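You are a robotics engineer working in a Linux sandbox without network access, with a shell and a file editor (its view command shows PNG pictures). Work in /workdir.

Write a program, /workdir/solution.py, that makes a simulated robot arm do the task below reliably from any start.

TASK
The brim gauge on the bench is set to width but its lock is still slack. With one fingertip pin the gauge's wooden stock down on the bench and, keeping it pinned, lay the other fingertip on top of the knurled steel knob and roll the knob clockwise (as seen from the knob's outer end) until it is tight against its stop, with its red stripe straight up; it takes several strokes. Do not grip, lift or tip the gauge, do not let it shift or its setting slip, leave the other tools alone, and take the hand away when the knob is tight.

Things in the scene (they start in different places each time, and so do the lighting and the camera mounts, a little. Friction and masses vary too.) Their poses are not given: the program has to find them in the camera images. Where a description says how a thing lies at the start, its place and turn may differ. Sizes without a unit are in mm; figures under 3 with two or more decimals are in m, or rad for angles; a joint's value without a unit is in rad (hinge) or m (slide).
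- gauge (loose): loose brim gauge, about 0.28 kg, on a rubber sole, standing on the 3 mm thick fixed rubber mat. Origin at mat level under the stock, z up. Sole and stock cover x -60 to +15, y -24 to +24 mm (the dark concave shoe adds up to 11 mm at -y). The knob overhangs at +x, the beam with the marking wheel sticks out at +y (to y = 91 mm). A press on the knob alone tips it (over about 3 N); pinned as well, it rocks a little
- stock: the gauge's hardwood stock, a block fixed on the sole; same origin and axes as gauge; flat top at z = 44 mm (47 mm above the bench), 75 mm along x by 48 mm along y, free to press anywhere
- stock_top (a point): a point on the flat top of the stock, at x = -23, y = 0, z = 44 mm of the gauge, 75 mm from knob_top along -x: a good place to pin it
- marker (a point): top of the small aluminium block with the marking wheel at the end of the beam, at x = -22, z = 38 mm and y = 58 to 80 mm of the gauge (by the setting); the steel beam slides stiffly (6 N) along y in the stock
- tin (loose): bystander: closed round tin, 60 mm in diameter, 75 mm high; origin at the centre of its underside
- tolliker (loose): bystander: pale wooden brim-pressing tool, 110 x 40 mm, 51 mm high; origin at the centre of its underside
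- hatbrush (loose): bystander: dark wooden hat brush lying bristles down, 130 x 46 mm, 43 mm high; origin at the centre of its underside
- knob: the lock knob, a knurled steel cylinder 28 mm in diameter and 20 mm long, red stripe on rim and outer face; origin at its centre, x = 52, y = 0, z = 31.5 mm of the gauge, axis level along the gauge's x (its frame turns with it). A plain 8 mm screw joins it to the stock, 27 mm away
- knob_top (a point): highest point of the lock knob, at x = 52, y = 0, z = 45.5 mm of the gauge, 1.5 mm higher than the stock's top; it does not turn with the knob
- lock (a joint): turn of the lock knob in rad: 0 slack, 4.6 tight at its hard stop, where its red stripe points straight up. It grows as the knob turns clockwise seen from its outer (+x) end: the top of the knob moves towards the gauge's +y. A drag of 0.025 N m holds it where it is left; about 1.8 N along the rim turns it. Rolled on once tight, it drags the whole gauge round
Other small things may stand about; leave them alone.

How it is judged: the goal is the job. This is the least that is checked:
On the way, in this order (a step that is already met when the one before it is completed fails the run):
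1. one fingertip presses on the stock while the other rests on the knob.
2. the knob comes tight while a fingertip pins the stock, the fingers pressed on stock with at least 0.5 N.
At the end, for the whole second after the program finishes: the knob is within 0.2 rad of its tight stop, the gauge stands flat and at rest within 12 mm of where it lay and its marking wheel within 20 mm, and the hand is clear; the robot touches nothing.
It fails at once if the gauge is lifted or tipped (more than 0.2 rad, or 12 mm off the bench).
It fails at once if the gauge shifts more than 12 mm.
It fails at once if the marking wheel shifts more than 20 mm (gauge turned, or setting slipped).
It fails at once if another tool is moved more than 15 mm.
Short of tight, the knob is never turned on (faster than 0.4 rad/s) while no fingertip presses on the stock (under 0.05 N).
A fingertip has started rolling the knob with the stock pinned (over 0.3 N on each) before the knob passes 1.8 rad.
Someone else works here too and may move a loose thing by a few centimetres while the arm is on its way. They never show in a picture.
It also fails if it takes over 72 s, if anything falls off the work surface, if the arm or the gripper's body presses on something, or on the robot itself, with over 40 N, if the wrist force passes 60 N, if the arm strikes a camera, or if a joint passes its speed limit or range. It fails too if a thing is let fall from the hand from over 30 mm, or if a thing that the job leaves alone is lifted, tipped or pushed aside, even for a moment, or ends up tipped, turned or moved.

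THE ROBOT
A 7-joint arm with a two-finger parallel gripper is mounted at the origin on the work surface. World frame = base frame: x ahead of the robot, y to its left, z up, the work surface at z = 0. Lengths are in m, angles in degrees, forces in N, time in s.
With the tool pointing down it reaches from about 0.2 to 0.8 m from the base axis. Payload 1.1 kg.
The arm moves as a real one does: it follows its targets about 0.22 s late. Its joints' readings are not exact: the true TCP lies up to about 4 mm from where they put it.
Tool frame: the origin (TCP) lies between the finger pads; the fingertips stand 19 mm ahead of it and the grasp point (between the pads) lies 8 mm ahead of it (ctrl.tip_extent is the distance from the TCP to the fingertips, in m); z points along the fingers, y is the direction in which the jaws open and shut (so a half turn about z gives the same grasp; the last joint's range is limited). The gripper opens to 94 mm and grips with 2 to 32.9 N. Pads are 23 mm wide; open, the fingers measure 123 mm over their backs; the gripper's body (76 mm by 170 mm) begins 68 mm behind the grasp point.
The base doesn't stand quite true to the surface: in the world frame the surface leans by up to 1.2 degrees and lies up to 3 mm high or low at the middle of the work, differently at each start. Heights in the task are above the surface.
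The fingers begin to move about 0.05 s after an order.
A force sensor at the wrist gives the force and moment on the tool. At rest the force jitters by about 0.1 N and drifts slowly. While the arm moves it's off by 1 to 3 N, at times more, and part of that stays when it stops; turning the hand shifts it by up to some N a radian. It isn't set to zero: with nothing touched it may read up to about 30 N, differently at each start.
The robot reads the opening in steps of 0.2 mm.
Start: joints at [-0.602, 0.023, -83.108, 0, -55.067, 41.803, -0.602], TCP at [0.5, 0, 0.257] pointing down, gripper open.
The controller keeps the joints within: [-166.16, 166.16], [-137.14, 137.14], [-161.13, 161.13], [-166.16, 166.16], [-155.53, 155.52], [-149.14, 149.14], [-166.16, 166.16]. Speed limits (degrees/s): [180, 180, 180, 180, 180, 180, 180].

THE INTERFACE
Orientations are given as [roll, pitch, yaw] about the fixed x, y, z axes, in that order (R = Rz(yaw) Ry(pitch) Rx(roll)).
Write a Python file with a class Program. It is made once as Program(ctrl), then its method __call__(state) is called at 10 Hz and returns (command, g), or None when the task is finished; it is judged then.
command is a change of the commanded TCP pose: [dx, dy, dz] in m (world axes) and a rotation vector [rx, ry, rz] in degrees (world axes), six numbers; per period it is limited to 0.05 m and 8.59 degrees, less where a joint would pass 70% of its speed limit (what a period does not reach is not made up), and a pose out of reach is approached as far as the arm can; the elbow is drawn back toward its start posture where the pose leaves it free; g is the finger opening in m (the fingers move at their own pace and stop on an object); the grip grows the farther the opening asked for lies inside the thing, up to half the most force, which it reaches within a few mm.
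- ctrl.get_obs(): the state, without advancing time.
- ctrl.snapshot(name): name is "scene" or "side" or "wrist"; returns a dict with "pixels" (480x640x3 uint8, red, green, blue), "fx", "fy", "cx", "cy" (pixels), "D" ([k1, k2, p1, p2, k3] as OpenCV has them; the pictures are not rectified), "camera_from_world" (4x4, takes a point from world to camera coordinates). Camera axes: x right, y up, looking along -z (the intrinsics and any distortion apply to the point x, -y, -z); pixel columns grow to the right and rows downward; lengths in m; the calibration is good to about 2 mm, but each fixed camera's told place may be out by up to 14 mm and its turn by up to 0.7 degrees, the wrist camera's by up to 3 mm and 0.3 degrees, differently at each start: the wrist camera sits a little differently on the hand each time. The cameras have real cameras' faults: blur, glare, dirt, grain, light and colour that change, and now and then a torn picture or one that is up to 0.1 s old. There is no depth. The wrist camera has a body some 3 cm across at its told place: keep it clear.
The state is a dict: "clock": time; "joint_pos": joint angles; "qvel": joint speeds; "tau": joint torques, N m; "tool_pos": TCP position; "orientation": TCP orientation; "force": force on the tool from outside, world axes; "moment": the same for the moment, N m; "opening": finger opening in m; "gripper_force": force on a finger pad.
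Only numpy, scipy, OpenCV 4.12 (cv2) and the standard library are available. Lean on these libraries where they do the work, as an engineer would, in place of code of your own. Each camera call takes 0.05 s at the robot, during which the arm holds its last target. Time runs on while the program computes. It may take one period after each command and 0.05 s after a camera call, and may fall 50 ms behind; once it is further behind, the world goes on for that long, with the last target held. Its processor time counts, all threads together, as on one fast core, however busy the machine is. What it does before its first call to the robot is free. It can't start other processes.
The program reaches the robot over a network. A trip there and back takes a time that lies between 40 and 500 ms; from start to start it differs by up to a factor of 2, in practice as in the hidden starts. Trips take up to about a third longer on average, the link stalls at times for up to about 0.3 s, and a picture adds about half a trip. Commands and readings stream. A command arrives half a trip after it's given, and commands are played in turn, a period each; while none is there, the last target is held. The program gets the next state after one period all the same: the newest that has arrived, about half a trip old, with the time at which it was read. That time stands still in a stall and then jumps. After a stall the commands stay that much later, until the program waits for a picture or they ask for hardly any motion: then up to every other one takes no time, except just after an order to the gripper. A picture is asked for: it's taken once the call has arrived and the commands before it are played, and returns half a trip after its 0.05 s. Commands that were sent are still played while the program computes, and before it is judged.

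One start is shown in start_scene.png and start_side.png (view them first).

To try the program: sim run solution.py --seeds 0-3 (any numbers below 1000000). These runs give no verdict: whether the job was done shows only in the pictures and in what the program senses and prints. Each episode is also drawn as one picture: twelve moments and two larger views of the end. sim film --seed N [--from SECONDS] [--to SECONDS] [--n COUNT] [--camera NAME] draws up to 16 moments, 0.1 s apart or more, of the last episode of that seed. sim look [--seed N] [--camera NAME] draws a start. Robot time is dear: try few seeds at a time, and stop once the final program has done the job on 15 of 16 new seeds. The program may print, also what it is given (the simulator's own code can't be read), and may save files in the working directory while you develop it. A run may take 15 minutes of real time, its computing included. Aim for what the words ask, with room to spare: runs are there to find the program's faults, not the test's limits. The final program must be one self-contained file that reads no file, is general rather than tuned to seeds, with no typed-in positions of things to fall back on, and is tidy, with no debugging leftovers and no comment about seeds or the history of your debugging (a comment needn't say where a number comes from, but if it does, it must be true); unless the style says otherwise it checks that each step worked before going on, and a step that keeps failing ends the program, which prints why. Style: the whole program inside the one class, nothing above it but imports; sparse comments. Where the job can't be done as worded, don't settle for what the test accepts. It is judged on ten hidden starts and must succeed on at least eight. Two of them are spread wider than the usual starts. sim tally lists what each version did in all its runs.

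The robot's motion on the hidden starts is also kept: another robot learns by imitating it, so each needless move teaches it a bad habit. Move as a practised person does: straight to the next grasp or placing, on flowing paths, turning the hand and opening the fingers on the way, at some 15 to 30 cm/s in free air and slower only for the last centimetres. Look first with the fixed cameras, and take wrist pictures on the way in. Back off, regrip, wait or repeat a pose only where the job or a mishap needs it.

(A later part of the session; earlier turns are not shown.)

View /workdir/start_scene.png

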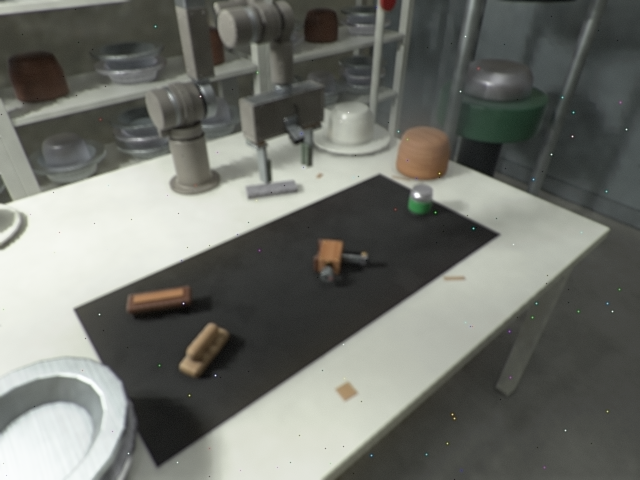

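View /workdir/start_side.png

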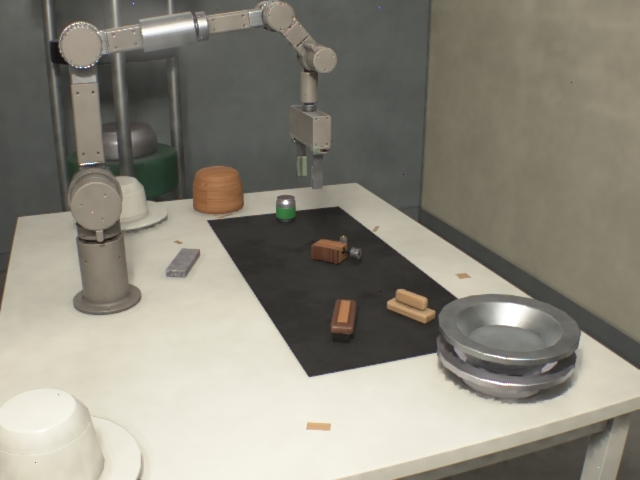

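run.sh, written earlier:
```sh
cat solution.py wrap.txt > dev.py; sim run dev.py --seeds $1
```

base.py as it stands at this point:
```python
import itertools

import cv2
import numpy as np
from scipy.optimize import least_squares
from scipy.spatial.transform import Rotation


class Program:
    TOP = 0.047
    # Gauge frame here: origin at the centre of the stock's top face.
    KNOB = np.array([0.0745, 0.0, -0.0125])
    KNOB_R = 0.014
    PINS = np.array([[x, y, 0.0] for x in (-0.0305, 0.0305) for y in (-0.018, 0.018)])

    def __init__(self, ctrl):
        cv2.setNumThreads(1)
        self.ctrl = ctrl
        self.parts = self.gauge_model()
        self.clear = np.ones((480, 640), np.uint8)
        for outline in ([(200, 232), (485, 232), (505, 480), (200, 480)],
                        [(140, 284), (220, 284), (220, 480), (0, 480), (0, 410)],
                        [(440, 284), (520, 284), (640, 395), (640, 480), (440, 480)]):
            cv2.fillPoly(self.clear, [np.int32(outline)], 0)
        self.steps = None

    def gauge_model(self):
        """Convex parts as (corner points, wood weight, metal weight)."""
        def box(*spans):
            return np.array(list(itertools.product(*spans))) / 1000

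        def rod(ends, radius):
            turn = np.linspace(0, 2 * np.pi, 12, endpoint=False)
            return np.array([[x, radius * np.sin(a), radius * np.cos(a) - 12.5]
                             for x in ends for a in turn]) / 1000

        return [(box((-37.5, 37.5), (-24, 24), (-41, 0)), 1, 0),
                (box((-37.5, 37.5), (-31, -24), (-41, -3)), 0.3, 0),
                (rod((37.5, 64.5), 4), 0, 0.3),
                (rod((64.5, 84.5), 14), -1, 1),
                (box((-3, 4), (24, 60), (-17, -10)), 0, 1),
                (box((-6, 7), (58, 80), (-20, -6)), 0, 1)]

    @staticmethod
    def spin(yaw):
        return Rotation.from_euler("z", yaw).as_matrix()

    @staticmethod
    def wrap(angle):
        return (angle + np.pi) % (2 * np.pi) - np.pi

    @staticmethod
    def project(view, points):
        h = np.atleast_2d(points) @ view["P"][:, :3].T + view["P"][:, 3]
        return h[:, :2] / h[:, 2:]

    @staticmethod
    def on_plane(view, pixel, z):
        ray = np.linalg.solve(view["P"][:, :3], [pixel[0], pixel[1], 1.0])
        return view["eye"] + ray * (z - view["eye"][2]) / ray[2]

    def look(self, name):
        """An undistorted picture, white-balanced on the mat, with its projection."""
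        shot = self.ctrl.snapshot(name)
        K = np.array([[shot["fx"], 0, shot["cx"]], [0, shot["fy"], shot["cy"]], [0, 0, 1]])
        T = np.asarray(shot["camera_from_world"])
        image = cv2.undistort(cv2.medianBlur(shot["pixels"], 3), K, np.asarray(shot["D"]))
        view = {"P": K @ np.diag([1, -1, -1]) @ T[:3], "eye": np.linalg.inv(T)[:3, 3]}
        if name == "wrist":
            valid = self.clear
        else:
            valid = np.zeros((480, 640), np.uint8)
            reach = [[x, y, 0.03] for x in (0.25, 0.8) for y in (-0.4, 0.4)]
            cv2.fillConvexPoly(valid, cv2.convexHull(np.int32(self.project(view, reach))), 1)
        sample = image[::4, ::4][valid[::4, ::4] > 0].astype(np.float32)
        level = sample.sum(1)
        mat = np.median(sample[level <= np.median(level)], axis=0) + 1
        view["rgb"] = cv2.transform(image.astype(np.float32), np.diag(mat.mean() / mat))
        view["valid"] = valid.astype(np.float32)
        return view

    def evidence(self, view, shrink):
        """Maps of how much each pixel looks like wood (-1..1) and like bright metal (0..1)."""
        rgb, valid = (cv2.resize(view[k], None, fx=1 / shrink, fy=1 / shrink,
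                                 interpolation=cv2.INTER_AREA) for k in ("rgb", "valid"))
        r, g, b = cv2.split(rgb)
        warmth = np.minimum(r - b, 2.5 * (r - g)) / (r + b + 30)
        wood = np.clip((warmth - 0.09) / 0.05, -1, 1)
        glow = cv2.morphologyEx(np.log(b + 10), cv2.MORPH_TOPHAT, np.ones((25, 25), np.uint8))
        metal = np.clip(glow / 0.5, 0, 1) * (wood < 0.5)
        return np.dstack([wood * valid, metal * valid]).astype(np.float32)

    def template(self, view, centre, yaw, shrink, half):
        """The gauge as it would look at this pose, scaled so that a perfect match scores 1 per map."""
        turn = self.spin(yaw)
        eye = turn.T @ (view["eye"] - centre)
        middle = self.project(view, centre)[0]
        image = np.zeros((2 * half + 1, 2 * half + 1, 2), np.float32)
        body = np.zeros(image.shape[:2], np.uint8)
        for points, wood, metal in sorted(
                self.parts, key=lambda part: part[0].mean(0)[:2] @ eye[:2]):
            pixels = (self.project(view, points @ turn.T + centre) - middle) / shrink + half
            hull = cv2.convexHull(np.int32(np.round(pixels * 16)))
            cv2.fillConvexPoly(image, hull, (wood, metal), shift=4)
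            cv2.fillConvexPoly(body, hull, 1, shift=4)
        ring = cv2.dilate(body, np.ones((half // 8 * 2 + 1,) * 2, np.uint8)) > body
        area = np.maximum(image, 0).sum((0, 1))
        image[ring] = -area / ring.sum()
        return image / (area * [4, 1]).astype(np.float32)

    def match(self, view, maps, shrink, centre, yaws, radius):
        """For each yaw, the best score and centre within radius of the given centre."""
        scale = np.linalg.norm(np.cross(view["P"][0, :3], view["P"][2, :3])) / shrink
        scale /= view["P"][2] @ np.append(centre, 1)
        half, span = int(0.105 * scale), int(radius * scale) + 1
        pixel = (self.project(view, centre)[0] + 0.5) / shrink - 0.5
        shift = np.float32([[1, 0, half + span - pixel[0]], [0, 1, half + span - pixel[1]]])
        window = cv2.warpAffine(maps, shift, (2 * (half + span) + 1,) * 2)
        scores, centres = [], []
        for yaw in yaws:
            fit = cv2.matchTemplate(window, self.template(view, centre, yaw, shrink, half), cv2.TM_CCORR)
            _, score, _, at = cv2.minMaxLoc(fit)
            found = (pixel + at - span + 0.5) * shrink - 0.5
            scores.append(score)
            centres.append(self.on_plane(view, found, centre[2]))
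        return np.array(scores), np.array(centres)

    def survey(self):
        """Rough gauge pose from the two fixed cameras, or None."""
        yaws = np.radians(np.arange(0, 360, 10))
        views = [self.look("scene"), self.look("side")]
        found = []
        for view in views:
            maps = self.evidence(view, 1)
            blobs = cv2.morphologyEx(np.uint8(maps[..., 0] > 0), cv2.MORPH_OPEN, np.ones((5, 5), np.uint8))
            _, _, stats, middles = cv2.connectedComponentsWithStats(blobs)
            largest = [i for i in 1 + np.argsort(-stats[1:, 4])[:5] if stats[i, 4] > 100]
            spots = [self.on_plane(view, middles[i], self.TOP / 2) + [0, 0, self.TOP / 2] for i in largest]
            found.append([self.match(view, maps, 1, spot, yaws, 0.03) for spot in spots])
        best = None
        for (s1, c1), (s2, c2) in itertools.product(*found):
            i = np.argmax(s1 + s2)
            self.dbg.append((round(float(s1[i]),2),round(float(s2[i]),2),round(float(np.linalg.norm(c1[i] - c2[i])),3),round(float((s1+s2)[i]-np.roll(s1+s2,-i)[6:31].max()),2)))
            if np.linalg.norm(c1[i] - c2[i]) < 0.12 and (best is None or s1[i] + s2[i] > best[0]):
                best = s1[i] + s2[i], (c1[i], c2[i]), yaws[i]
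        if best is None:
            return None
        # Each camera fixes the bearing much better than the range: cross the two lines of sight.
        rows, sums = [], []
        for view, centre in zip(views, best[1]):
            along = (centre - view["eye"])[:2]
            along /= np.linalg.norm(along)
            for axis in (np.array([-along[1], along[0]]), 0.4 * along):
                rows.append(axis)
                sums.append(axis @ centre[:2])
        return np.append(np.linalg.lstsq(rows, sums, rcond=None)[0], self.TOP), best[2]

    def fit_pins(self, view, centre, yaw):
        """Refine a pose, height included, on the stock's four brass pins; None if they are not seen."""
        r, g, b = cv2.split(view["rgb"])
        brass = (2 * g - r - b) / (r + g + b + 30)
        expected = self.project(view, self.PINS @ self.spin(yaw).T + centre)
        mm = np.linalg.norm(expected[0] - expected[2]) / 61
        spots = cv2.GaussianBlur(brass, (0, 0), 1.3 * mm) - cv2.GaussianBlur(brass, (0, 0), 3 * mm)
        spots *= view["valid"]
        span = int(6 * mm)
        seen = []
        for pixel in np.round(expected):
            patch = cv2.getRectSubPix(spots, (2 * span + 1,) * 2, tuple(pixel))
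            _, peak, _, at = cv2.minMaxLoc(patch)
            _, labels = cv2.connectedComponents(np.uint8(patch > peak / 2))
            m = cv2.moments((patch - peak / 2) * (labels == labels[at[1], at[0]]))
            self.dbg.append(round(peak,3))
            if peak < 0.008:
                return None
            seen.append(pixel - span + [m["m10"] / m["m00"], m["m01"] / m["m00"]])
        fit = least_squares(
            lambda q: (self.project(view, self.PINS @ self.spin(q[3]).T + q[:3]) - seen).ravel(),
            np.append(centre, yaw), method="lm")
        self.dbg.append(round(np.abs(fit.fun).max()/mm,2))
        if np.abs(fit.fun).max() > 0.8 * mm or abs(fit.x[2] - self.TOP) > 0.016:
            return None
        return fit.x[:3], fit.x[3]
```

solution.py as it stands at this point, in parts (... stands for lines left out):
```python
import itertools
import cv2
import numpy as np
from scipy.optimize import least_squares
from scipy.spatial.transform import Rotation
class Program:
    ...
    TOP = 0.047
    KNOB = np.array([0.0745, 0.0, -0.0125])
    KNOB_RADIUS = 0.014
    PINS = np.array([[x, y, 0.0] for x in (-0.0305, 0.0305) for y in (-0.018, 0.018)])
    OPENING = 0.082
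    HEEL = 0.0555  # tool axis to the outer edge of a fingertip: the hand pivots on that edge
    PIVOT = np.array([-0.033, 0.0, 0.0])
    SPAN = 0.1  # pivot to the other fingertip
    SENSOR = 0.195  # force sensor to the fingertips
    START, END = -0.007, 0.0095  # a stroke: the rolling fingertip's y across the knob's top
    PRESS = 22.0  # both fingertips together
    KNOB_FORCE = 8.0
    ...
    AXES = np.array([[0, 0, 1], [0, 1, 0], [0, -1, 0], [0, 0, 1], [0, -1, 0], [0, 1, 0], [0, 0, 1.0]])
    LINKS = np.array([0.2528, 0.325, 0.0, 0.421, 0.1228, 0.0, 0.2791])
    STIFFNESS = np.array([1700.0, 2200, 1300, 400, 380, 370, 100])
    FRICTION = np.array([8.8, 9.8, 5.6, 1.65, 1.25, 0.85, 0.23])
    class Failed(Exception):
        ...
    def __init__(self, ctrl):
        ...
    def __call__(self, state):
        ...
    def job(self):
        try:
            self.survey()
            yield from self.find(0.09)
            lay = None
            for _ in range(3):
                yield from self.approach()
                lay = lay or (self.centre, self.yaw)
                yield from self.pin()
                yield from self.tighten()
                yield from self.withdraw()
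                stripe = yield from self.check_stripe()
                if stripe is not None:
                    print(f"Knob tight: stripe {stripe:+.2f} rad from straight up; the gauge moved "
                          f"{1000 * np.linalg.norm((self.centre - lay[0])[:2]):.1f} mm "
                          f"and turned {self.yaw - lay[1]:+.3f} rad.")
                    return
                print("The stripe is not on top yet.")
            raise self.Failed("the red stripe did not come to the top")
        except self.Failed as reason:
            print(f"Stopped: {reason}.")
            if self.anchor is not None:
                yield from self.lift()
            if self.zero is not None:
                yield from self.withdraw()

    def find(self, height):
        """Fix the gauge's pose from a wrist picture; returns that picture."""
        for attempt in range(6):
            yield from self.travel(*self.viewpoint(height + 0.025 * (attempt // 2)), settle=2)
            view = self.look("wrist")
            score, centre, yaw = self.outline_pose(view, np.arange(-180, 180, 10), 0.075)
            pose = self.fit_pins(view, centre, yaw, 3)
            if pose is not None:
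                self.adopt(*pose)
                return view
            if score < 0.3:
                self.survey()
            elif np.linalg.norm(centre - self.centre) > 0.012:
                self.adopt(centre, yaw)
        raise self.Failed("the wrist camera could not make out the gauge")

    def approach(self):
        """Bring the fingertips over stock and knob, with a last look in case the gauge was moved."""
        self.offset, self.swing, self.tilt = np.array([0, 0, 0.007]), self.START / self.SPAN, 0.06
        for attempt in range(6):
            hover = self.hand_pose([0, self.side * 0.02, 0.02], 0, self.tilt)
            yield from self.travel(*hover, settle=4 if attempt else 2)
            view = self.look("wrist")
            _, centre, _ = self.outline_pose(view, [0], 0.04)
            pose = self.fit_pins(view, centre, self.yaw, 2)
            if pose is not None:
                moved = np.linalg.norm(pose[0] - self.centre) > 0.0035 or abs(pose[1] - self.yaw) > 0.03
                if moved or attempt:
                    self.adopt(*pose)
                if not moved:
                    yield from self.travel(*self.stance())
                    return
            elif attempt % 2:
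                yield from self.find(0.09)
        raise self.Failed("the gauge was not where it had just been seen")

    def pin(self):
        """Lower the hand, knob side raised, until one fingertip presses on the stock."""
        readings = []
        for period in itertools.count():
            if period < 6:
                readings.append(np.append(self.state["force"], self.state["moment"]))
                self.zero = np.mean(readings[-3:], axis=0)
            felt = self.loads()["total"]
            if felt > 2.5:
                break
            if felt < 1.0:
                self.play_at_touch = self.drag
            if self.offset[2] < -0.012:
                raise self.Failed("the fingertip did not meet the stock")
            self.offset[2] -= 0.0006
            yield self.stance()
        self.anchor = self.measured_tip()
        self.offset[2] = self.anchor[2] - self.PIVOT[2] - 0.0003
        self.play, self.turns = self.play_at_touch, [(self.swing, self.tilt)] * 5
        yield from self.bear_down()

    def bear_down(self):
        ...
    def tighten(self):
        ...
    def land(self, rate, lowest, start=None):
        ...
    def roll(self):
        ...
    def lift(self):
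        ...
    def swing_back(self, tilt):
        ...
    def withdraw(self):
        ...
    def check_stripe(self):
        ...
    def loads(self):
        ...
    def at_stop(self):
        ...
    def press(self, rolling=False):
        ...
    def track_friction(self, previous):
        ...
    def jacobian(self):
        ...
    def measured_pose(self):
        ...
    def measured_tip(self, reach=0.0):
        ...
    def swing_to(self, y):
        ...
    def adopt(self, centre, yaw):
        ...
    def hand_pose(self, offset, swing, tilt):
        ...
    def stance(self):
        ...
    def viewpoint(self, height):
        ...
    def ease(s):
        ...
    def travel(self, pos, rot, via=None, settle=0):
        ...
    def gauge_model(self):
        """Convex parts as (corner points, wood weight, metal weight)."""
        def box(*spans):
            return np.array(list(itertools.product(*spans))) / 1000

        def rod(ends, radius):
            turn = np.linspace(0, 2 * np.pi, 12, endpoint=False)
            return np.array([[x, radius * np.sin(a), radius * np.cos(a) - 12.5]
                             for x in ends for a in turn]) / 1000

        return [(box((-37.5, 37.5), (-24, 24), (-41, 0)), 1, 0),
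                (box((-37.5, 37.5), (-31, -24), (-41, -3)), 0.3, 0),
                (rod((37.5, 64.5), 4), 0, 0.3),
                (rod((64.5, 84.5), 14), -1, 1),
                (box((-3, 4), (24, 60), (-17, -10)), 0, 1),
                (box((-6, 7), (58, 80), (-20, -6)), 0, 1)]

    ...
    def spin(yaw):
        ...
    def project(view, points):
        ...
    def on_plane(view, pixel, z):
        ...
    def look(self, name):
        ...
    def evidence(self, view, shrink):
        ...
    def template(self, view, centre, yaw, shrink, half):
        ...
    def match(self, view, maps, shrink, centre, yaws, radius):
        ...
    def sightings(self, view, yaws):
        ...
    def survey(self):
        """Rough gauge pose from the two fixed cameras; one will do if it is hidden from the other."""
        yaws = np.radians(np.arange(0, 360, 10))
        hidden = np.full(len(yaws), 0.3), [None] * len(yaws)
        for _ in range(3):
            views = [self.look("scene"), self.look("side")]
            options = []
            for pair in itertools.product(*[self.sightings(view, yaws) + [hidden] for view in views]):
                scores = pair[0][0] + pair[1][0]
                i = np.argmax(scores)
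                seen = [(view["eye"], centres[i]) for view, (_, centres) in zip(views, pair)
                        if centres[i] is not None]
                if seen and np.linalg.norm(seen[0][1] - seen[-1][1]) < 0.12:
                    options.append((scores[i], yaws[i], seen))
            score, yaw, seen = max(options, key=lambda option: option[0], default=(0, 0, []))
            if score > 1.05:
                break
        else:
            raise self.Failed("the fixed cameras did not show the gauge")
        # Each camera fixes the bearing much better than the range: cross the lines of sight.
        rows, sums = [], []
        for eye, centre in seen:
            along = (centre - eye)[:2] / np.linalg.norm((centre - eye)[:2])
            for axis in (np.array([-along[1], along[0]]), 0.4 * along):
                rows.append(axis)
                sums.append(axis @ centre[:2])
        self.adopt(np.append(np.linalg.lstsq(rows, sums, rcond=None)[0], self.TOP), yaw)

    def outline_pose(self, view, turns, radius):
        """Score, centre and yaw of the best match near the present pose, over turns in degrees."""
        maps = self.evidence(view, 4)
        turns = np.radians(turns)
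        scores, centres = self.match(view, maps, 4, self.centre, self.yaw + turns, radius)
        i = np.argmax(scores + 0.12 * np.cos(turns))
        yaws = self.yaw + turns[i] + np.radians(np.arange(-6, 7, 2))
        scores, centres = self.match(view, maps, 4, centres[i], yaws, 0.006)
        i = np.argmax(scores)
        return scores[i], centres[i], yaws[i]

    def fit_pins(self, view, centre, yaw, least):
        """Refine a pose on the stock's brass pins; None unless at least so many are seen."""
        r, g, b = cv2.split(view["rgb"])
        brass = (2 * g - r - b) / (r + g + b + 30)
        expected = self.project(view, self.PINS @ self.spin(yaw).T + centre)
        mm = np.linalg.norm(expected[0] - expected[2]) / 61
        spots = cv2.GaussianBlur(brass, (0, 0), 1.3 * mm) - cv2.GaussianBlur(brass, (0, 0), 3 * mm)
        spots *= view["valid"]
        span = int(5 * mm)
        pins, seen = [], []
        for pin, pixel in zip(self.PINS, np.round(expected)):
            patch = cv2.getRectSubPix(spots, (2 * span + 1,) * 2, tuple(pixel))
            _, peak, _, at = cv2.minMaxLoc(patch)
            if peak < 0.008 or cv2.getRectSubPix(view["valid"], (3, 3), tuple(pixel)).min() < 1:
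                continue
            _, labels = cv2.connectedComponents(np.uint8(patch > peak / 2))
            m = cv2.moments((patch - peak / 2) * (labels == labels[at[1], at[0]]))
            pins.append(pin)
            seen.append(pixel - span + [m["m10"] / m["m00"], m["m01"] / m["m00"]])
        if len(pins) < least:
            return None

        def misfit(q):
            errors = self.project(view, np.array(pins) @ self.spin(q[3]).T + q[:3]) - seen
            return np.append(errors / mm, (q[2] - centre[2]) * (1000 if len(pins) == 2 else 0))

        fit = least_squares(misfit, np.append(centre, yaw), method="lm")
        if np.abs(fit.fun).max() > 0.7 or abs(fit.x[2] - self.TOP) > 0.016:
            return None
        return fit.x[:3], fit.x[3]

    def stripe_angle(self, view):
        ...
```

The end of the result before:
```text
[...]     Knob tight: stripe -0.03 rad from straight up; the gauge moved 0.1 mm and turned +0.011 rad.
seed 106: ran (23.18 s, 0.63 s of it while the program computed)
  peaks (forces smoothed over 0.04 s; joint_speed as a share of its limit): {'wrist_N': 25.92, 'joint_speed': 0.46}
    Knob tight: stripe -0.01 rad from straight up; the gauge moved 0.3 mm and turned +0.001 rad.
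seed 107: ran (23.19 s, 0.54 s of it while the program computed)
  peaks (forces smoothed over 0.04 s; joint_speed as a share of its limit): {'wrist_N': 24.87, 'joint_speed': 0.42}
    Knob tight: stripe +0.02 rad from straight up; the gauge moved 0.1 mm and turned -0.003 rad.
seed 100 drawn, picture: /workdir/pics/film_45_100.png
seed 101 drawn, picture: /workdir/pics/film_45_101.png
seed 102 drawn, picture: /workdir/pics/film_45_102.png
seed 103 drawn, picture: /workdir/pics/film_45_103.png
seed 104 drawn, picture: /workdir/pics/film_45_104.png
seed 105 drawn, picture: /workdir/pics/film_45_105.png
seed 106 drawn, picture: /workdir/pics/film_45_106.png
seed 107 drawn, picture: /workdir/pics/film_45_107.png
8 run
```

```bash
cd /workdir; sed -i 's/^FAKE=0/FAKE=0\n_P.wrap=staticmethod(lambda a:(a+np.pi)%(2*np.pi)-np.pi)/' wrap.txt; sh run.sh 103; python3 - <<'E'
import pickle,glob,numpy as np,cv2
log,pics=pickle.load(open(sorted(glob.glob('data/r_*'))[-1],'rb'))
w=[p[1]['pixels'][...,::-1] for p in pics if p[0]=='wrist'][:6]
cv2.imwrite('m.png',np.vstack([np.hstack(w[:3]),np.hstack((w+w)[3:6])]))
E
```

View /workdir/m.png

```text
seed 103: ran (10.29 s, 0.88 s of it while the program computed)
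  peaks (forces smoothed over 0.04 s; joint_speed as a share of its limit): {'wrist_N': 1.22, 'joint_speed': 0.53}
  printed:
    pins 3 2.5 (array([17.5, -0.8, -1. ]), 0.064)
    pins 2 3.5 None
    pins 2 3.5 None
    pins 3 4.4 (array([0.2, 0.1, 0.2]), -0.002)
    pins 2 5.5 None
    pins 2 5.5 None
    pins 3 6.5 None
    pins 3 6.5 (array([0. , 0.6, 0.8]), -0.004)
    pins 2 7.8 None
    pins 2 7.8 None
    pins 3 8.8 (array([-0. , -0.5, -0.6]), 0.007)
    Stopped: the gauge was not where it had just been seen.
    id 7571 strokes 0 min pin [] at [ 526.2 -120.3   46.3]
seed 103 drawn, picture: /workdir/pics/film_46_103.png
1 run
```

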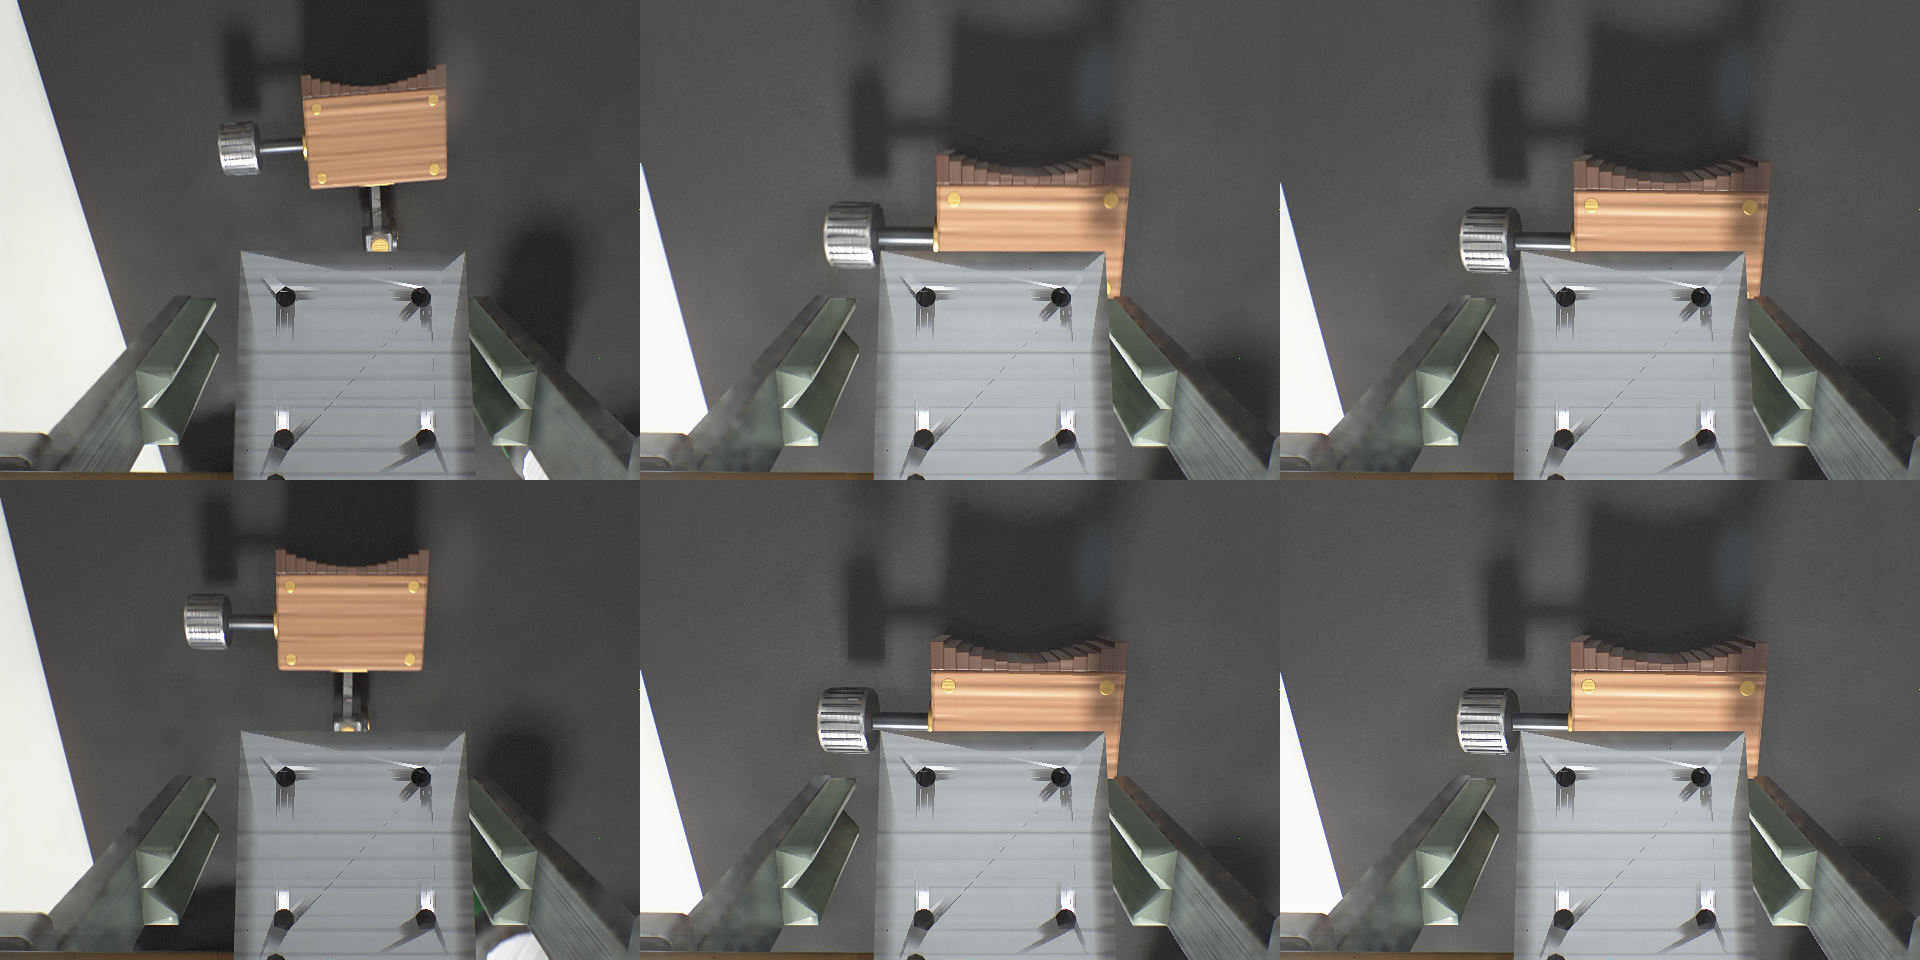

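```bash
cd /workdir; cat > bench.py <<'E'
import pickle,glob,numpy as np,solution,sys
np.set_printoptions(precision=1,suppress=True)
class C:
    tip_extent=.019
    def snapshot(s,n): return s.x
c=C();p=solution.Program(c);E={0:[],1:[]};bad=0;tot=0
for f in sorted(glob.glob('data/r_*'))[3:]:
    log,pics=pickle.load(open(f,'rb'))
    for n,x,cen,yaw,t in pics:
        if n!='wrist': continue
        c.x=x;v=p.look(n);p.centre,p.yaw=cen,yaw;hov=int(v['eye'][2]<.25)
        sc,ce,y=p.outline_pose(v,[0],.04) if hov else p.outline_pose(v,np.arange(-180,180,10),.075)
        r=p.fit_pins(v,ce,yaw if hov else y,2 if hov else 3);tot+=1
        ref=r or (cen,yaw);e=(ce-ref[0])@p.spin(ref[1])*1e3
        if r: E[hov].append(e[:2])
        else: bad+=1;print(f[-8:-4],'hover' if hov else 'find',round(t,1),round(sc,2),e,round(y-ref[1],2))
for k in E: e=np.array(E[k]);print(k,len(e),e.mean(0),e.min(0),e.max(0))
print(bad,tot)
E
python3 bench.py
python3 - <<'E'
s=open('solution.py').read()
a='''                (box((-37.5, 37.5), (-31, -24), (-41, -3)), 0.3, 0),
'''
b='''                (box((-37.5, 37.5), (-28, -24), (-41, -3)), 0.7, 0),
                (box((-37.5, -25), (-34, -28), (-41, -3)), 0.7, 0),
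                (box((25, 37.5), (-34, -28), (-41, -3)), 0.7, 0),
'''
assert a in s
open('solution.py','w').write(s.replace(a,b))
E
python3 bench.py
```

```text
4603 find 23.8 0.88 [-0. -2. -0.] 0.03
4568 find 22.0 1.0 [-0.  -2.2 -0. ] 0.0
3605 hover 2.5 0.35 [ 35.3 -18.7  -0. ] 0.1
3605 hover 2.5 0.34 [ 35.4 -20.8  -0. ] 0.07
7780 hover 3.5 0.6 [-18.6 -37.8  -0. ] -0.1
7780 hover 3.5 0.58 [-17.9 -37.3  -0. ] -0.1
7571 hover 3.5 0.46 [-22.9 -13.2   0. ] -0.1
7571 hover 3.5 0.47 [-22.6 -13.2   0. ] -0.1
7571 hover 5.5 0.47 [-22.7 -13.3   0. ] -0.1
7571 hover 5.5 0.47 [-22.6 -13.2   0. ] -0.1
7571 find 6.5 0.78 [0. 0. 0.] 0.03
7571 hover 7.8 0.47 [-22.7 -13.3   0. ] -0.1
7571 hover 7.8 0.46 [-22.6 -13.2   0. ] -0.1
0 48 [ 0.2 -0.8] [-1.1 -2.4] [2.4 1.7]
1 24 [ 0.9 -2. ] [-1.8 -6.3] [3.5 3.9]
13 85
4603 find 23.8 0.87 [-0. -2. -0.] 0.03
4568 find 22.0 1.0 [ 0.  0. -0.] 0.0
4600 hover 3.3 0.53 [-33.6   2.7   0. ] -0.1
3605 hover 2.5 0.35 [ 35.3 -18.7  -0. ] 0.1
3605 hover 2.5 0.34 [ 35.4 -20.8  -0. ] 0.07
7780 hover 3.5 0.57 [-18.6 -37.8  -0. ] -0.1
7780 hover 3.5 0.54 [-18.  -35.8  -0. ] -0.1
7571 hover 3.5 0.45 [-22.9 -13.2   0. ] -0.1
7571 hover 3.5 0.46 [-22.6 -13.2   0. ] -0.1
7571 hover 5.5 0.46 [-22.7 -13.3   0. ] -0.1
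7571 hover 5.5 0.46 [-22.6 -13.2   0. ] -0.1
7571 find 6.5 0.78 [0. 0. 0.] 0.03
7571 hover 7.8 0.46 [-22.7 -13.3   0. ] -0.1
7571 hover 7.8 0.45 [-22.6 -13.2   0. ] -0.1
0 48 [ 0.1 -0.2] [-1.1 -1.9] [1.8 1.7]
1 23 [0.7 0.1] [-3.2 -4.7] [3.5 3.9]
14 85
```

```bash
cd /workdir; python3 - <<'E'
s=open('solution.py').read()
def between(a,b,new):
    global s
    i=s.index(a);j=s.index(b,i);s=s[:i]+new+s[j:]
def rep(a,b):
    global s
    assert a in s,a
    s=s.replace(a,b)
between('        for attempt in range(6):\n            hover','    def pin(self','''        for _ in range(3):
            yield from self.travel(*self.hand_pose([0, self.side * 0.02, 0.02], 0, self.tilt), settle=2)
            pose = self.close_look()
            if pose is None or np.linalg.norm(pose[0] - self.centre) > 0.003 or abs(pose[1] - self.yaw) > 0.02:
                pose = self.close_look()  # the hand has come to rest meanwhile
                if pose is None:
                    yield from self.find(0.09)
                    continue
                self.adopt(*pose)
            yield from self.travel(*self.stance())
            return
        raise self.Failed("the gauge was not where it had just been seen")

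''')
between('    def outline_pose','    def fit_pins','''    def outline_pose(self, view):
        """Score, centre and yaw of the best match in a wrist picture, favouring the present yaw."""
        maps = self.evidence(view, 4)
        turns = np.radians(np.arange(-180, 180, 10))
        scores, centres = self.match(view, maps, 4, self.centre, self.yaw + turns, 0.075)
        i = np.argmax(scores + 0.12 * np.cos(turns))
        yaws = self.yaw + turns[i] + np.radians(np.arange(-6, 7, 2))
        scores, centres = self.match(view, maps, 4, centres[i], yaws, 0.006)
        i = np.argmax(scores)
        return scores[i], centres[i], yaws[i]

    def close_look(self):
        """The pose from the two pins that show at close range; None if the stock is not where expected."""
        view = self.look("wrist")
        beyond = np.array([[x, -self.side * 0.05, 0] for x in (-0.02, 0.02)])
        pixels = np.int32(self.project(view, beyond @ self.spin(self.yaw).T + self.centre) / 4)
        if self.evidence(view, 4)[pixels[:, 1], pixels[:, 0], 0].min() > 0:
            return None  # wood past the stock's edge: these would be its other two pins
        return self.fit_pins(view, self.centre, self.yaw, 2)

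''')
rep('self.outline_pose(view, np.arange(-180, 180, 10), 0.075)','self.outline_pose(view)')
rep('span = int(5 * mm)','span = int(6 * mm)')
open('solution.py','w').write(s)
b=open('bench.py').read()
b=b[:b.index("        sc,ce")]+'''        p.side=log[-1]['side']
        if hov: r=p.close_look();d=r and ((r[0]-cen)@p.spin(yaw)*1e3,round(float(r[1]-yaw),3))
        else: sc,ce,y=p.outline_pose(v);r=p.fit_pins(v,ce,y,3);d=r and 'ok'
        if hov or not r: print(f[-8:-4],'hover' if hov else 'find',round(t,1),d)
'''
open('bench.py','w').write(b)
E
python3 bench.py
```

```text
9801 hover 2.4 (array([-0.3, -0.2, -0. ]), 0.0)
_159 hover 2.6 (array([-0.2,  0.6,  1.1]), -0.004)
4603 hover 2.6 (array([0.1, 0.4, 0. ]), 0.003)
4603 find 23.8 None
7369 hover 3.4 (array([ 0. , -2.2, -0.1]), -0.004)
9225 hover 2.6 (array([-0.1, -0.3,  0. ]), -0.001)
_775 hover 2.9 (array([-0.4, -0.2,  0.1]), -0.001)
4083 hover 3.2 (array([ 0. , -1.4, -0.1]), 0.001)
4083 hover 19.1 (array([ 0.2, -0. ,  0. ]), 0.005)
8670 hover 2.2 (array([ 0.2, -0.2,  0. ]), 0.002)
7198 hover 3.8 (array([-0. , -0.3, -0. ]), 0.003)
4568 hover 2.6 (array([0.1, 0.2, 0.1]), -0.002)
4568 find 22.0 None
2364 hover 2.5 (array([ 0. , -0.5,  0. ]), 0.0)
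2241 hover 3.0 (array([0.1, 0.3, 0. ]), 0.0)
3507 hover 2.9 (array([-0.4,  0.1,  0. ]), -0.001)
1745 hover 2.4 (array([-0.,  0.,  0.]), -0.003)
7368 hover 2.7 (array([-0. , -0.3, -0. ]), -0.002)
1385 hover 2.7 (array([-0.1, -0.9,  0. ]), 0.001)
1385 hover 3.0 (array([-0.1,  2.9, -0. ]), 0.003)
7598 hover 2.9 None
7598 hover 3.8 (array([-0.4,  1.3,  0. ]), -0.043)
4600 hover 3.3 None
4600 hover 4.1 (array([-0.1, -0.2, -0.1]), -0.001)
3605 find 1.5 None
3605 hover 2.5 None
3605 hover 2.5 None
3605 hover 4.4 (array([0.6, 0.8, 2.3]), 0.001)
7780 hover 3.5 None
7780 hover 3.5 None
7780 hover 5.6 (array([ 0.3, -0.3, -0. ]), -0.002)
7571 hover 3.5 (array([-0.3, -0.2,  0. ]), 0.002)
7571 hover 3.5 (array([-0.3, -0.3,  0. ]), 0.003)
7571 hover 5.5 (array([-0. , -0.3,  0. ]), 0.003)
7571 hover 5.5 (array([ 0. , -0.4,  0. ]), 0.001)
7571 find 6.5 None
7571 hover 7.8 (array([ 0.1,  0.2, -0. ]), 0.005)
7571 hover 7.8 (array([ 0.1,  0.1, -0. ]), 0.004)
```

```bash
cd /workdir; cat > b2.py <<'E'
import pickle,glob,numpy as np,solution,cv2
np.set_printoptions(precision=2,suppress=True,linewidth=200)
ls=solution.least_squares;last=[]
def spy(*a,**k):
    r=ls(*a,**k);last.append(r);return r
solution.least_squares=spy
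class C:
    tip_extent=.019
    def snapshot(s,n): return s.x
c=C();p=solution.Program(c);res=[]
for f in sorted(glob.glob('data/r_*'))[3:]:
    log,pics=pickle.load(open(f,'rb'))
    for n,x,cen,yaw,t in pics:
        if n!='wrist': continue
        c.x=x;v=p.look(n);p.centre,p.yaw=cen,yaw
        if v['eye'][2]<.25: continue
        last.clear();sc,ce,y=p.outline_pose(v);r=p.fit_pins(v,ce,y,3)
        if last: res.append(np.abs(last[0].fun).max())
        if not r or res[-1]>.4: print(f[-8:-4],round(t,1),bool(r),last and (last[0].fun,last[0].x[2]*1e3),cen[2]*1e3)
print(np.sort(res))
E
python3 b2.py
```

```text
4603 23.8 False (array([-0.35, -0.82, -0.54,  0.68,  0.55, -0.71,  0.35,  0.78,  0.  ]), np.float64(50.434708963819446)) 46.293255083224
4568 22.0 False (array([-0.34, -0.8 , -0.64,  0.6 ,  0.68, -0.88,  0.32,  1.02,  0.  ]), np.float64(57.41075387064435)) 53.48425463384049
4600 22.6 True (array([-0.23, -0.68, -0.51,  0.54,  0.44, -0.58,  0.31,  0.67,  0.  ]), np.float64(54.85041652485817)) 51.65303660784072
3605 1.5 False (array([ 0.29, -0.31, -0.06, -0.06,  0.34,  0.72, -0.55, -0.34,  0.  ]), np.float64(49.351332351164494)) 47.0
7571 6.5 False (array([ 0.68,  0.53,  0.06, -0.72, -0.38,  0.7 , -0.37, -0.57,  0.  ]), np.float64(50.104916431158486)) 46.18342062438538
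[0.04 0.04 0.04 0.04 0.04 0.06 0.06 0.06 0.06 0.06 0.07 0.07 0.08 0.08 0.08 0.09 0.09 0.09 0.1  0.1  0.1  0.1  0.11 0.11 0.11 0.11 0.12 0.12 0.12 0.12 0.12 0.12 0.14 0.14 0.14 0.14 0.15 0.15 0.16
 0.17 0.18 0.18 0.21 0.23 0.28 0.29 0.68 0.72 0.72 0.82 1.02]
```

```bash
cd /workdir; sed -i 's/np.abs(fit.fun).max() > 0.7/np.abs(fit.fun).max() > 0.5/' solution.py
sim run solution.py --seeds 103 | grep -v printed; sim run solution.py --seeds 0 | grep -v printed; cat solution.py wrap.txt | sed 's/^FAKE=0/FAKE=1/' > dev_nudge.py; sim run dev_nudge.py --seeds 21-22 | grep -v -e drawn -e printed
```

```text
seed 103: ran (24.1 s, 0.68 s of it while the program computed)
  peaks (forces smoothed over 0.04 s; joint_speed as a share of its limit): {'wrist_N': 26.95, 'joint_speed': 0.53}
    Knob tight: stripe -0.00 rad from straight up; the gauge moved 0.8 mm and turned +0.031 rad.
seed 103 drawn, picture: /workdir/pics/film_47_103.png
1 run
seed 0: ran (5.13 s, 0.82 s of it while the program computed)
  peaks (forces smoothed over 0.04 s; joint_speed as a share of its limit): {'wrist_N': 0.86, 'joint_speed': 0.11}
    Stopped: the wrist camera could not make out the gauge.
seed 0 drawn, picture: /workdir/pics/film_48_0.png
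1 run
seed 21: ran (25.22 s, 0.68 s of it while the program computed)
  peaks (forces smoothed over 0.04 s; joint_speed as a share of its limit): {'wrist_N': 25.91, 'joint_speed': 0.48}
    fake 0.9987641805074648 -0.04970021866402803 0.25
    pins 3 1.8 (array([-25.4,   5.1,   6. ]), -0.263)
    fake 0.8949802008706819 0.4461058619313065 0.0
    pins 2 2.8 None
    pins 2 2.8 None
    pins 3 3.7 None
    pins 3 4.5 (array([ 3.6, -0.6, -0.2]), 0.068)
    pins 2 5.4 (array([0.4, 0.3, 0. ]), -0.002)
    pins 3 23.7 (array([-0.2,  0.2, -0.3]), 0.027)
    stripe 0.005543423416774837
    Knob tight: stripe +0.01 rad from straight up; the gauge moved 0.2 mm and turned +0.027 rad.
    id 1807 strokes 4 min pin 8.6 at [491.4 -43.3  52.5]
seed 22: ran (25.87 s, 0.68 s of it while the program computed)
  peaks (forces smoothed over 0.04 s; joint_speed as a share of its limit): {'wrist_N': 30.93, 'joint_speed': 0.45}
    fake -0.062024526628721155 -0.9980746255147874 0.25
    pins 3 1.7 (array([ 4.2, 29.1, -1. ]), -0.225)
    fake -0.9489198594125362 0.31551719511382015 0.0
    pins 2 2.6 None
    pins 2 2.6 None
    pins 3 3.5 (array([ 33.2, -10.9,   0.5]), 0.003)
    pins 2 4.5 (array([ 0.7, -1. , -2.7]), -0.008)
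    pins 3 24.1 None
    pins 3 24.1 (array([-0.3, -0. , -0.1]), 0.005)
    stripe -0.006567272834898687
    Knob tight: stripe -0.01 rad from straight up; the gauge moved 0.3 mm and turned +0.005 rad.
    id 2008 strokes 4 min pin 7.9 at [536.7  37.8  46.3]
2 run
```

```bash
cd /workdir; sh run.sh 0 | grep -v drawn; python3 - <<'E'
import pickle,glob,numpy as np,cv2,solution
np.set_printoptions(precision=2,suppress=True,linewidth=200)
log,pics=pickle.load(open(sorted(glob.glob('data/r_*'))[-1],'rb'))
ls=solution.least_squares;last=[]
def spy(*a,**k):
    r=ls(*a,**k);last.append(r);return r
solution.least_squares=spy
class C:
    tip_extent=.019
    def snapshot(s,n): return s.x
c=C();p=solution.Program(c);out=[]
for n,x,cen,yaw,t in pics:
    if n!='wrist': continue
    c.x=x;v=p.look(n);p.centre,p.yaw=cen,yaw;last.clear();sc,ce,y=p.outline_pose(v);r=p.fit_pins(v,ce,y,3);print(sc,(ce-cen)*1e3,y-yaw,last and last[0].fun)
    r,g,b=cv2.split(v['rgb']);br=(2*g-r-b)/(r+g+b+30);sp=cv2.GaussianBlur(br,(0,0),2.4)-cv2.GaussianBlur(br,(0,0),5.5)
    k=lambda a:cv2.resize(a[30:230,180:480],None,fx=2,fy=2)
    out.append(np.vstack([k(x['pixels'][...,::-1]),k(np.uint8(np.dstack([np.clip(sp*3000+100,0,255)]*3))),k(cv2.resize(np.uint8(np.dstack([p.evidence(v,4)[...,0]*127+127]*3)),(640,480)))]))
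cv2.imwrite('m.png',np.hstack(out[::2]))
E
```

View /workdir/m.png

```text
seed 0: ran (5.1 s, 0.8 s of it while the program computed)
  peaks (forces smoothed over 0.04 s; joint_speed as a share of its limit): {'wrist_N': 0.86, 'joint_speed': 0.11}
  printed:
    pins 3 1.5 None
    pins 3 1.5 None
    pins 3 2.5 None
    pins 3 2.5 None
    pins 3 3.5 None
    pins 3 3.5 None
    Stopped: the wrist camera could not make out the gauge.
    id 2982 strokes 0 min pin [] at [610.1 -37.   47. ]
1 run
1.0043718814849854 [ 8.05  0.15 -0.  ] 0.0 [ 0.5   1.56  0.56 -1.54 -0.65  0.15 -0.42 -0.23  0.  ]
0.9961656332015991 [10.    0.17 -0.  ] 0.0 [ 0.45  1.42  0.59 -1.31 -0.74  0.26 -0.3  -0.43  0.  ]
1.00815749168396 [ 8.59  0.13 -0.  ] 0.0 [ 0.7   1.15  0.15 -1.21 -0.67  0.25 -0.17 -0.24  0.  ]
0.9999728202819824 [ 8.73  0.13 -0.  ] 0.0 [ 0.62  1.39  0.49 -1.38 -0.72  0.4  -0.38 -0.47  0.  ]
1.0239571332931519 [ 7.17  0.1  -0.  ] -0.03490658503988664 [ 0.29  1.27  0.66 -1.16 -0.54  0.25 -0.39 -0.4   0.  ]
1.045417070388794 [ 7.19  0.1  -0.  ] -0.03490658503988664 [ 0.13  0.83  0.52 -0.71 -0.39  0.2  -0.25 -0.36  0.  ]
```

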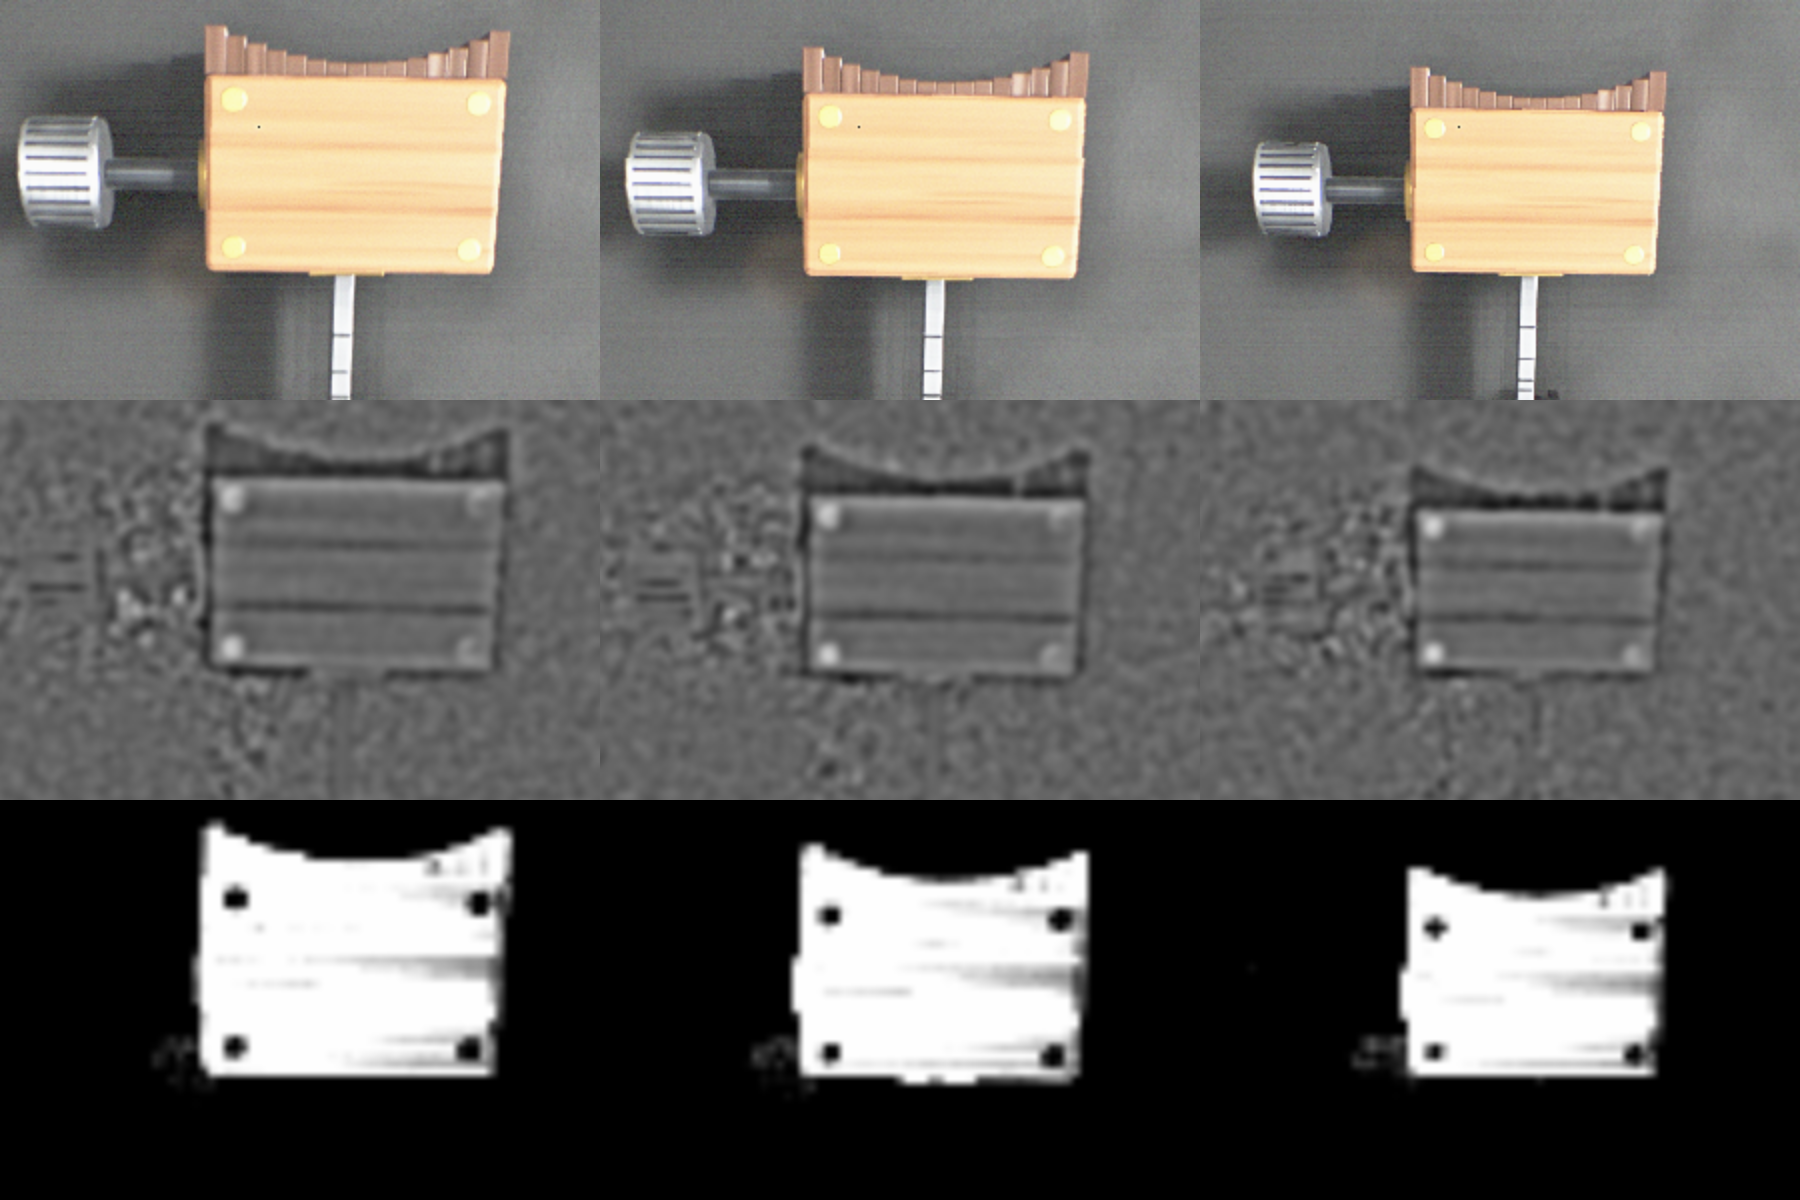

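```bash
cd /workdir; python3 - <<'E'
s=open('solution.py').read()
i=s.index('        r, g, b = cv2.split(view["rgb"])\n        brass');j=s.index('        span = int(6 * mm)')
s=s[:i]+'''        expected = self.project(view, self.PINS @ self.spin(yaw).T + centre)
        mm = np.linalg.norm(expected[0] - expected[2]) / 61
        r, g, b = cv2.split(cv2.GaussianBlur(view["rgb"], (0, 0), 0.8 * mm))
        brass = FEAT(r,g,b)
        disc = cv2.getStructuringElement(cv2.MORPH_ELLIPSE, (2 * int(4 * mm) + 1,) * 2)
        spots = cv2.morphologyEx(brass, cv2.MORPH_TOPHAT, disc) * view["valid"]
'''+s[j:]
s=s.replace('            if peak < 0.008','            PK.append(peak)\n            if peak < 0.008')
open('trial.py','w').write(s)
E
cat > b3.py <<'E'
import pickle,glob,numpy as np,trial,solution,cv2,time
np.set_printoptions(precision=3,suppress=True,linewidth=200)
class C:
    tip_extent=.019
    def snapshot(s,n): return s.x
c=C();p=trial.Program(c);old=solution.Program(c);trial.PK=[]
F={'A':lambda r,g,b:(2*g-r-b)/(r+g+b+30),'B':lambda r,g,b:2*(g-r)/(r+g+b+30),'C':lambda r,g,b:(2*g-1.5*r-.5*b)/(r+g+b+30),'D':lambda r,g,b:(2*g-1.5*r-.5*b)/(r+g+b+150)}
I=[]
for f in sorted(glob.glob('data/r_*'))[3:]:
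    log,pics=pickle.load(open(f,'rb'))
    I+=[(f[-8:-4],x,cen,yaw) for n,x,cen,yaw,t in pics if n=='wrist']
for gain in (1,1.15,1.35,.5):
    ok={k:[] for k in list(F)+['old']};pk={k:[] for k in F};sc_=[];T=0
    for name,x,cen,yaw in I:
        c.x=dict(x,pixels=np.uint8(np.clip(x['pixels']*float(gain),0,255)));v=p.look('wrist');p.centre,p.yaw=cen,yaw;hov=v['eye'][2]<.25
        sc,ce,y=(1,cen,yaw) if hov else p.outline_pose(v);sc_.append(sc)
        if not old.fit_pins(v,ce,y,3-hov): ok['old'].append(name)
        for k in F:
            trial.FEAT=F[k];trial.PK.clear();t=time.process_time();r=p.fit_pins(v,ce,y,3-hov);T+=time.process_time()-t
            if not r: ok[k].append(name)
            elif not hov: pk[k].append(min(trial.PK))
    print('gain',gain,len(I),'min score',np.sort(sc_)[:3],T/4/len(I))
    for k in ok: print('  ',k,len(ok[k]),' '.join(ok[k]),k in pk and np.sort(pk[k])[:4])
E
python3 b3.py
```

```text
gain 1 105 min score [0.517 0.566 0.644] 0.01257464595952381
   A 19 4603 4568 7598 4600 4600 3605 3605 3605 7780 7780 7571 1807 1807 1807 2008 2008 2008 2982 2982 [0.    0.004 0.022 0.025]
   B 24 _159 4603 4083 4568 4568 3507 7598 4600 4600 4600 3605 3605 3605 3605 7780 7780 7571 1807 1807 1807 2008 2008 2008 2008 [0.    0.012 0.02  0.027]
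   C 17 4603 4568 7598 4600 4600 3605 3605 3605 3605 7780 7571 1807 1807 1807 2008 2008 2008 [0.012 0.03  0.036 0.038]
   D 18 4603 4568 7598 4600 4600 3605 3605 3605 3605 7780 7780 7571 1807 1807 1807 2008 2008 2008 [0.008 0.024 0.029 0.031]
   old 23 4603 4568 7598 4600 4600 3605 3605 3605 7780 7780 7571 1807 1807 1807 2008 2008 2008 2982 2982 2982 2982 2982 2982 False
gain 1.15 105 min score [0.516 0.56  0.641] 0.012300894773809426
   A 22 4603 4568 7598 4600 4600 3605 3605 3605 7780 7571 1807 1807 1807 2008 2008 2008 2982 2982 2982 2982 2982 2982 [0.    0.005 0.044 0.064]
   B 44 9801 _159 4603 4603 7369 4083 4083 8670 8670 7198 7198 4568 4568 4568 1745 7598 4600 4600 4600 3605 3605 3605 3605 3605 7780 7780 7780 7780 7571 1807 1807 1807 1807 1807 2008 2008 2008 2008 2982 2982 2982 2982 2982 2982 [0.    0.02  0.027 0.027]
   C 28 _159 4603 4568 4568 7598 4600 4600 4600 3605 3605 3605 3605 7780 7780 7780 7571 1807 1807 1807 2008 2008 2008 2982 2982 2982 2982 2982 2982 [0.    0.013 0.039 0.044]
   D 29 _159 4603 4083 4568 4568 7598 4600 4600 4600 3605 3605 3605 3605 7780 7780 7780 7571 1807 1807 1807 2008 2008 2008 2982 2982 2982 2982 2982 2982 [0.    0.009 0.031 0.036]
   old 23 4603 4568 7598 4600 4600 3605 3605 3605 7780 7780 7571 1807 1807 1807 2008 2008 2008 2982 2982 2982 2982 2982 2982 False
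gain 1.35 105 min score [0.426 0.513 0.535] 0.010844328564285742
   A 24 4603 4568 7368 7598 4600 4600 3605 3605 3605 3605 7780 7571 1807 1807 1807 2008 2008 2008 2982 2982 2982 2982 2982 2982 [0.    0.031 0.043 0.046]
   B 55 _159 4603 4603 7369 7369 9225 9225 4083 4083 4083 4083 4083 8670 7198 7198 7198 4568 4568 2241 7368 7598 4600 4600 4600 3605 3605 3605 3605 7780 7780 7780 7571 7571 7571 7571 7571 7571 7571 7571 7571 1807 1807 1807 1807 2008 2008 2008 2008 2008 2982 2982 2982 2982 2982 2982 [0.    0.03  0.035 0.036]
   C 32 _159 4603 9225 7198 4568 4568 4568 7368 7598 4600 4600 4600 3605 3605 3605 7780 7780 7571 7571 7571 1807 1807 1807 2008 2008 2008 2982 2982 2982 2982 2982 2982 [0.    0.047 0.048 0.049]
   D 34 _159 4603 9225 7198 4568 4568 4568 7368 7598 4600 4600 4600 3605 3605 3605 3605 7780 7780 7571 7571 7571 1807 1807 1807 2008 2008 2008 2008 2982 2982 2982 2982 2982 2982 [0.    0.041 0.041 0.041]
   old 27 4603 4568 2364 2364 7368 7368 7598 4600 4600 3605 3605 3605 7780 7780 7571 1807 1807 1807 2008 2008 2008 2982 2982 2982 2982 2982 2982 False
gain 0.5 105 min score [0.514 0.569 0.643] 0.010760419654762135
   A 18 4603 4568 7598 4600 4600 3605 3605 3605 7780 7571 1807 1807 1807 2008 2008 2008 2982 2982 [0.    0.005 0.022 0.023]
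   B 26 _159 4603 4083 7198 4568 4568 3507 7598 4600 4600 4600 3605 3605 3605 3605 3605 7780 7780 7571 7571 1807 1807 1807 2008 2008 2008 [0.012 0.018 0.025 0.026]
   C 16 4603 4568 7598 4600 3605 3605 3605 3605 7780 7571 1807 1807 1807 2008 2008 2008 [0.012 0.03  0.035 0.037]
   D 18 4603 4568 7598 4600 3605 3605 3605 3605 3605 7780 7780 7571 1807 1807 1807 2008 2008 2008 [0.006 0.019 0.023 0.026]
   old 23 4603 4568 7598 4600 4600 3605 3605 3605 7780 7780 7571 1807 1807 1807 2008 2008 2008 2982 2982 2982 2982 2982 2982 False
```

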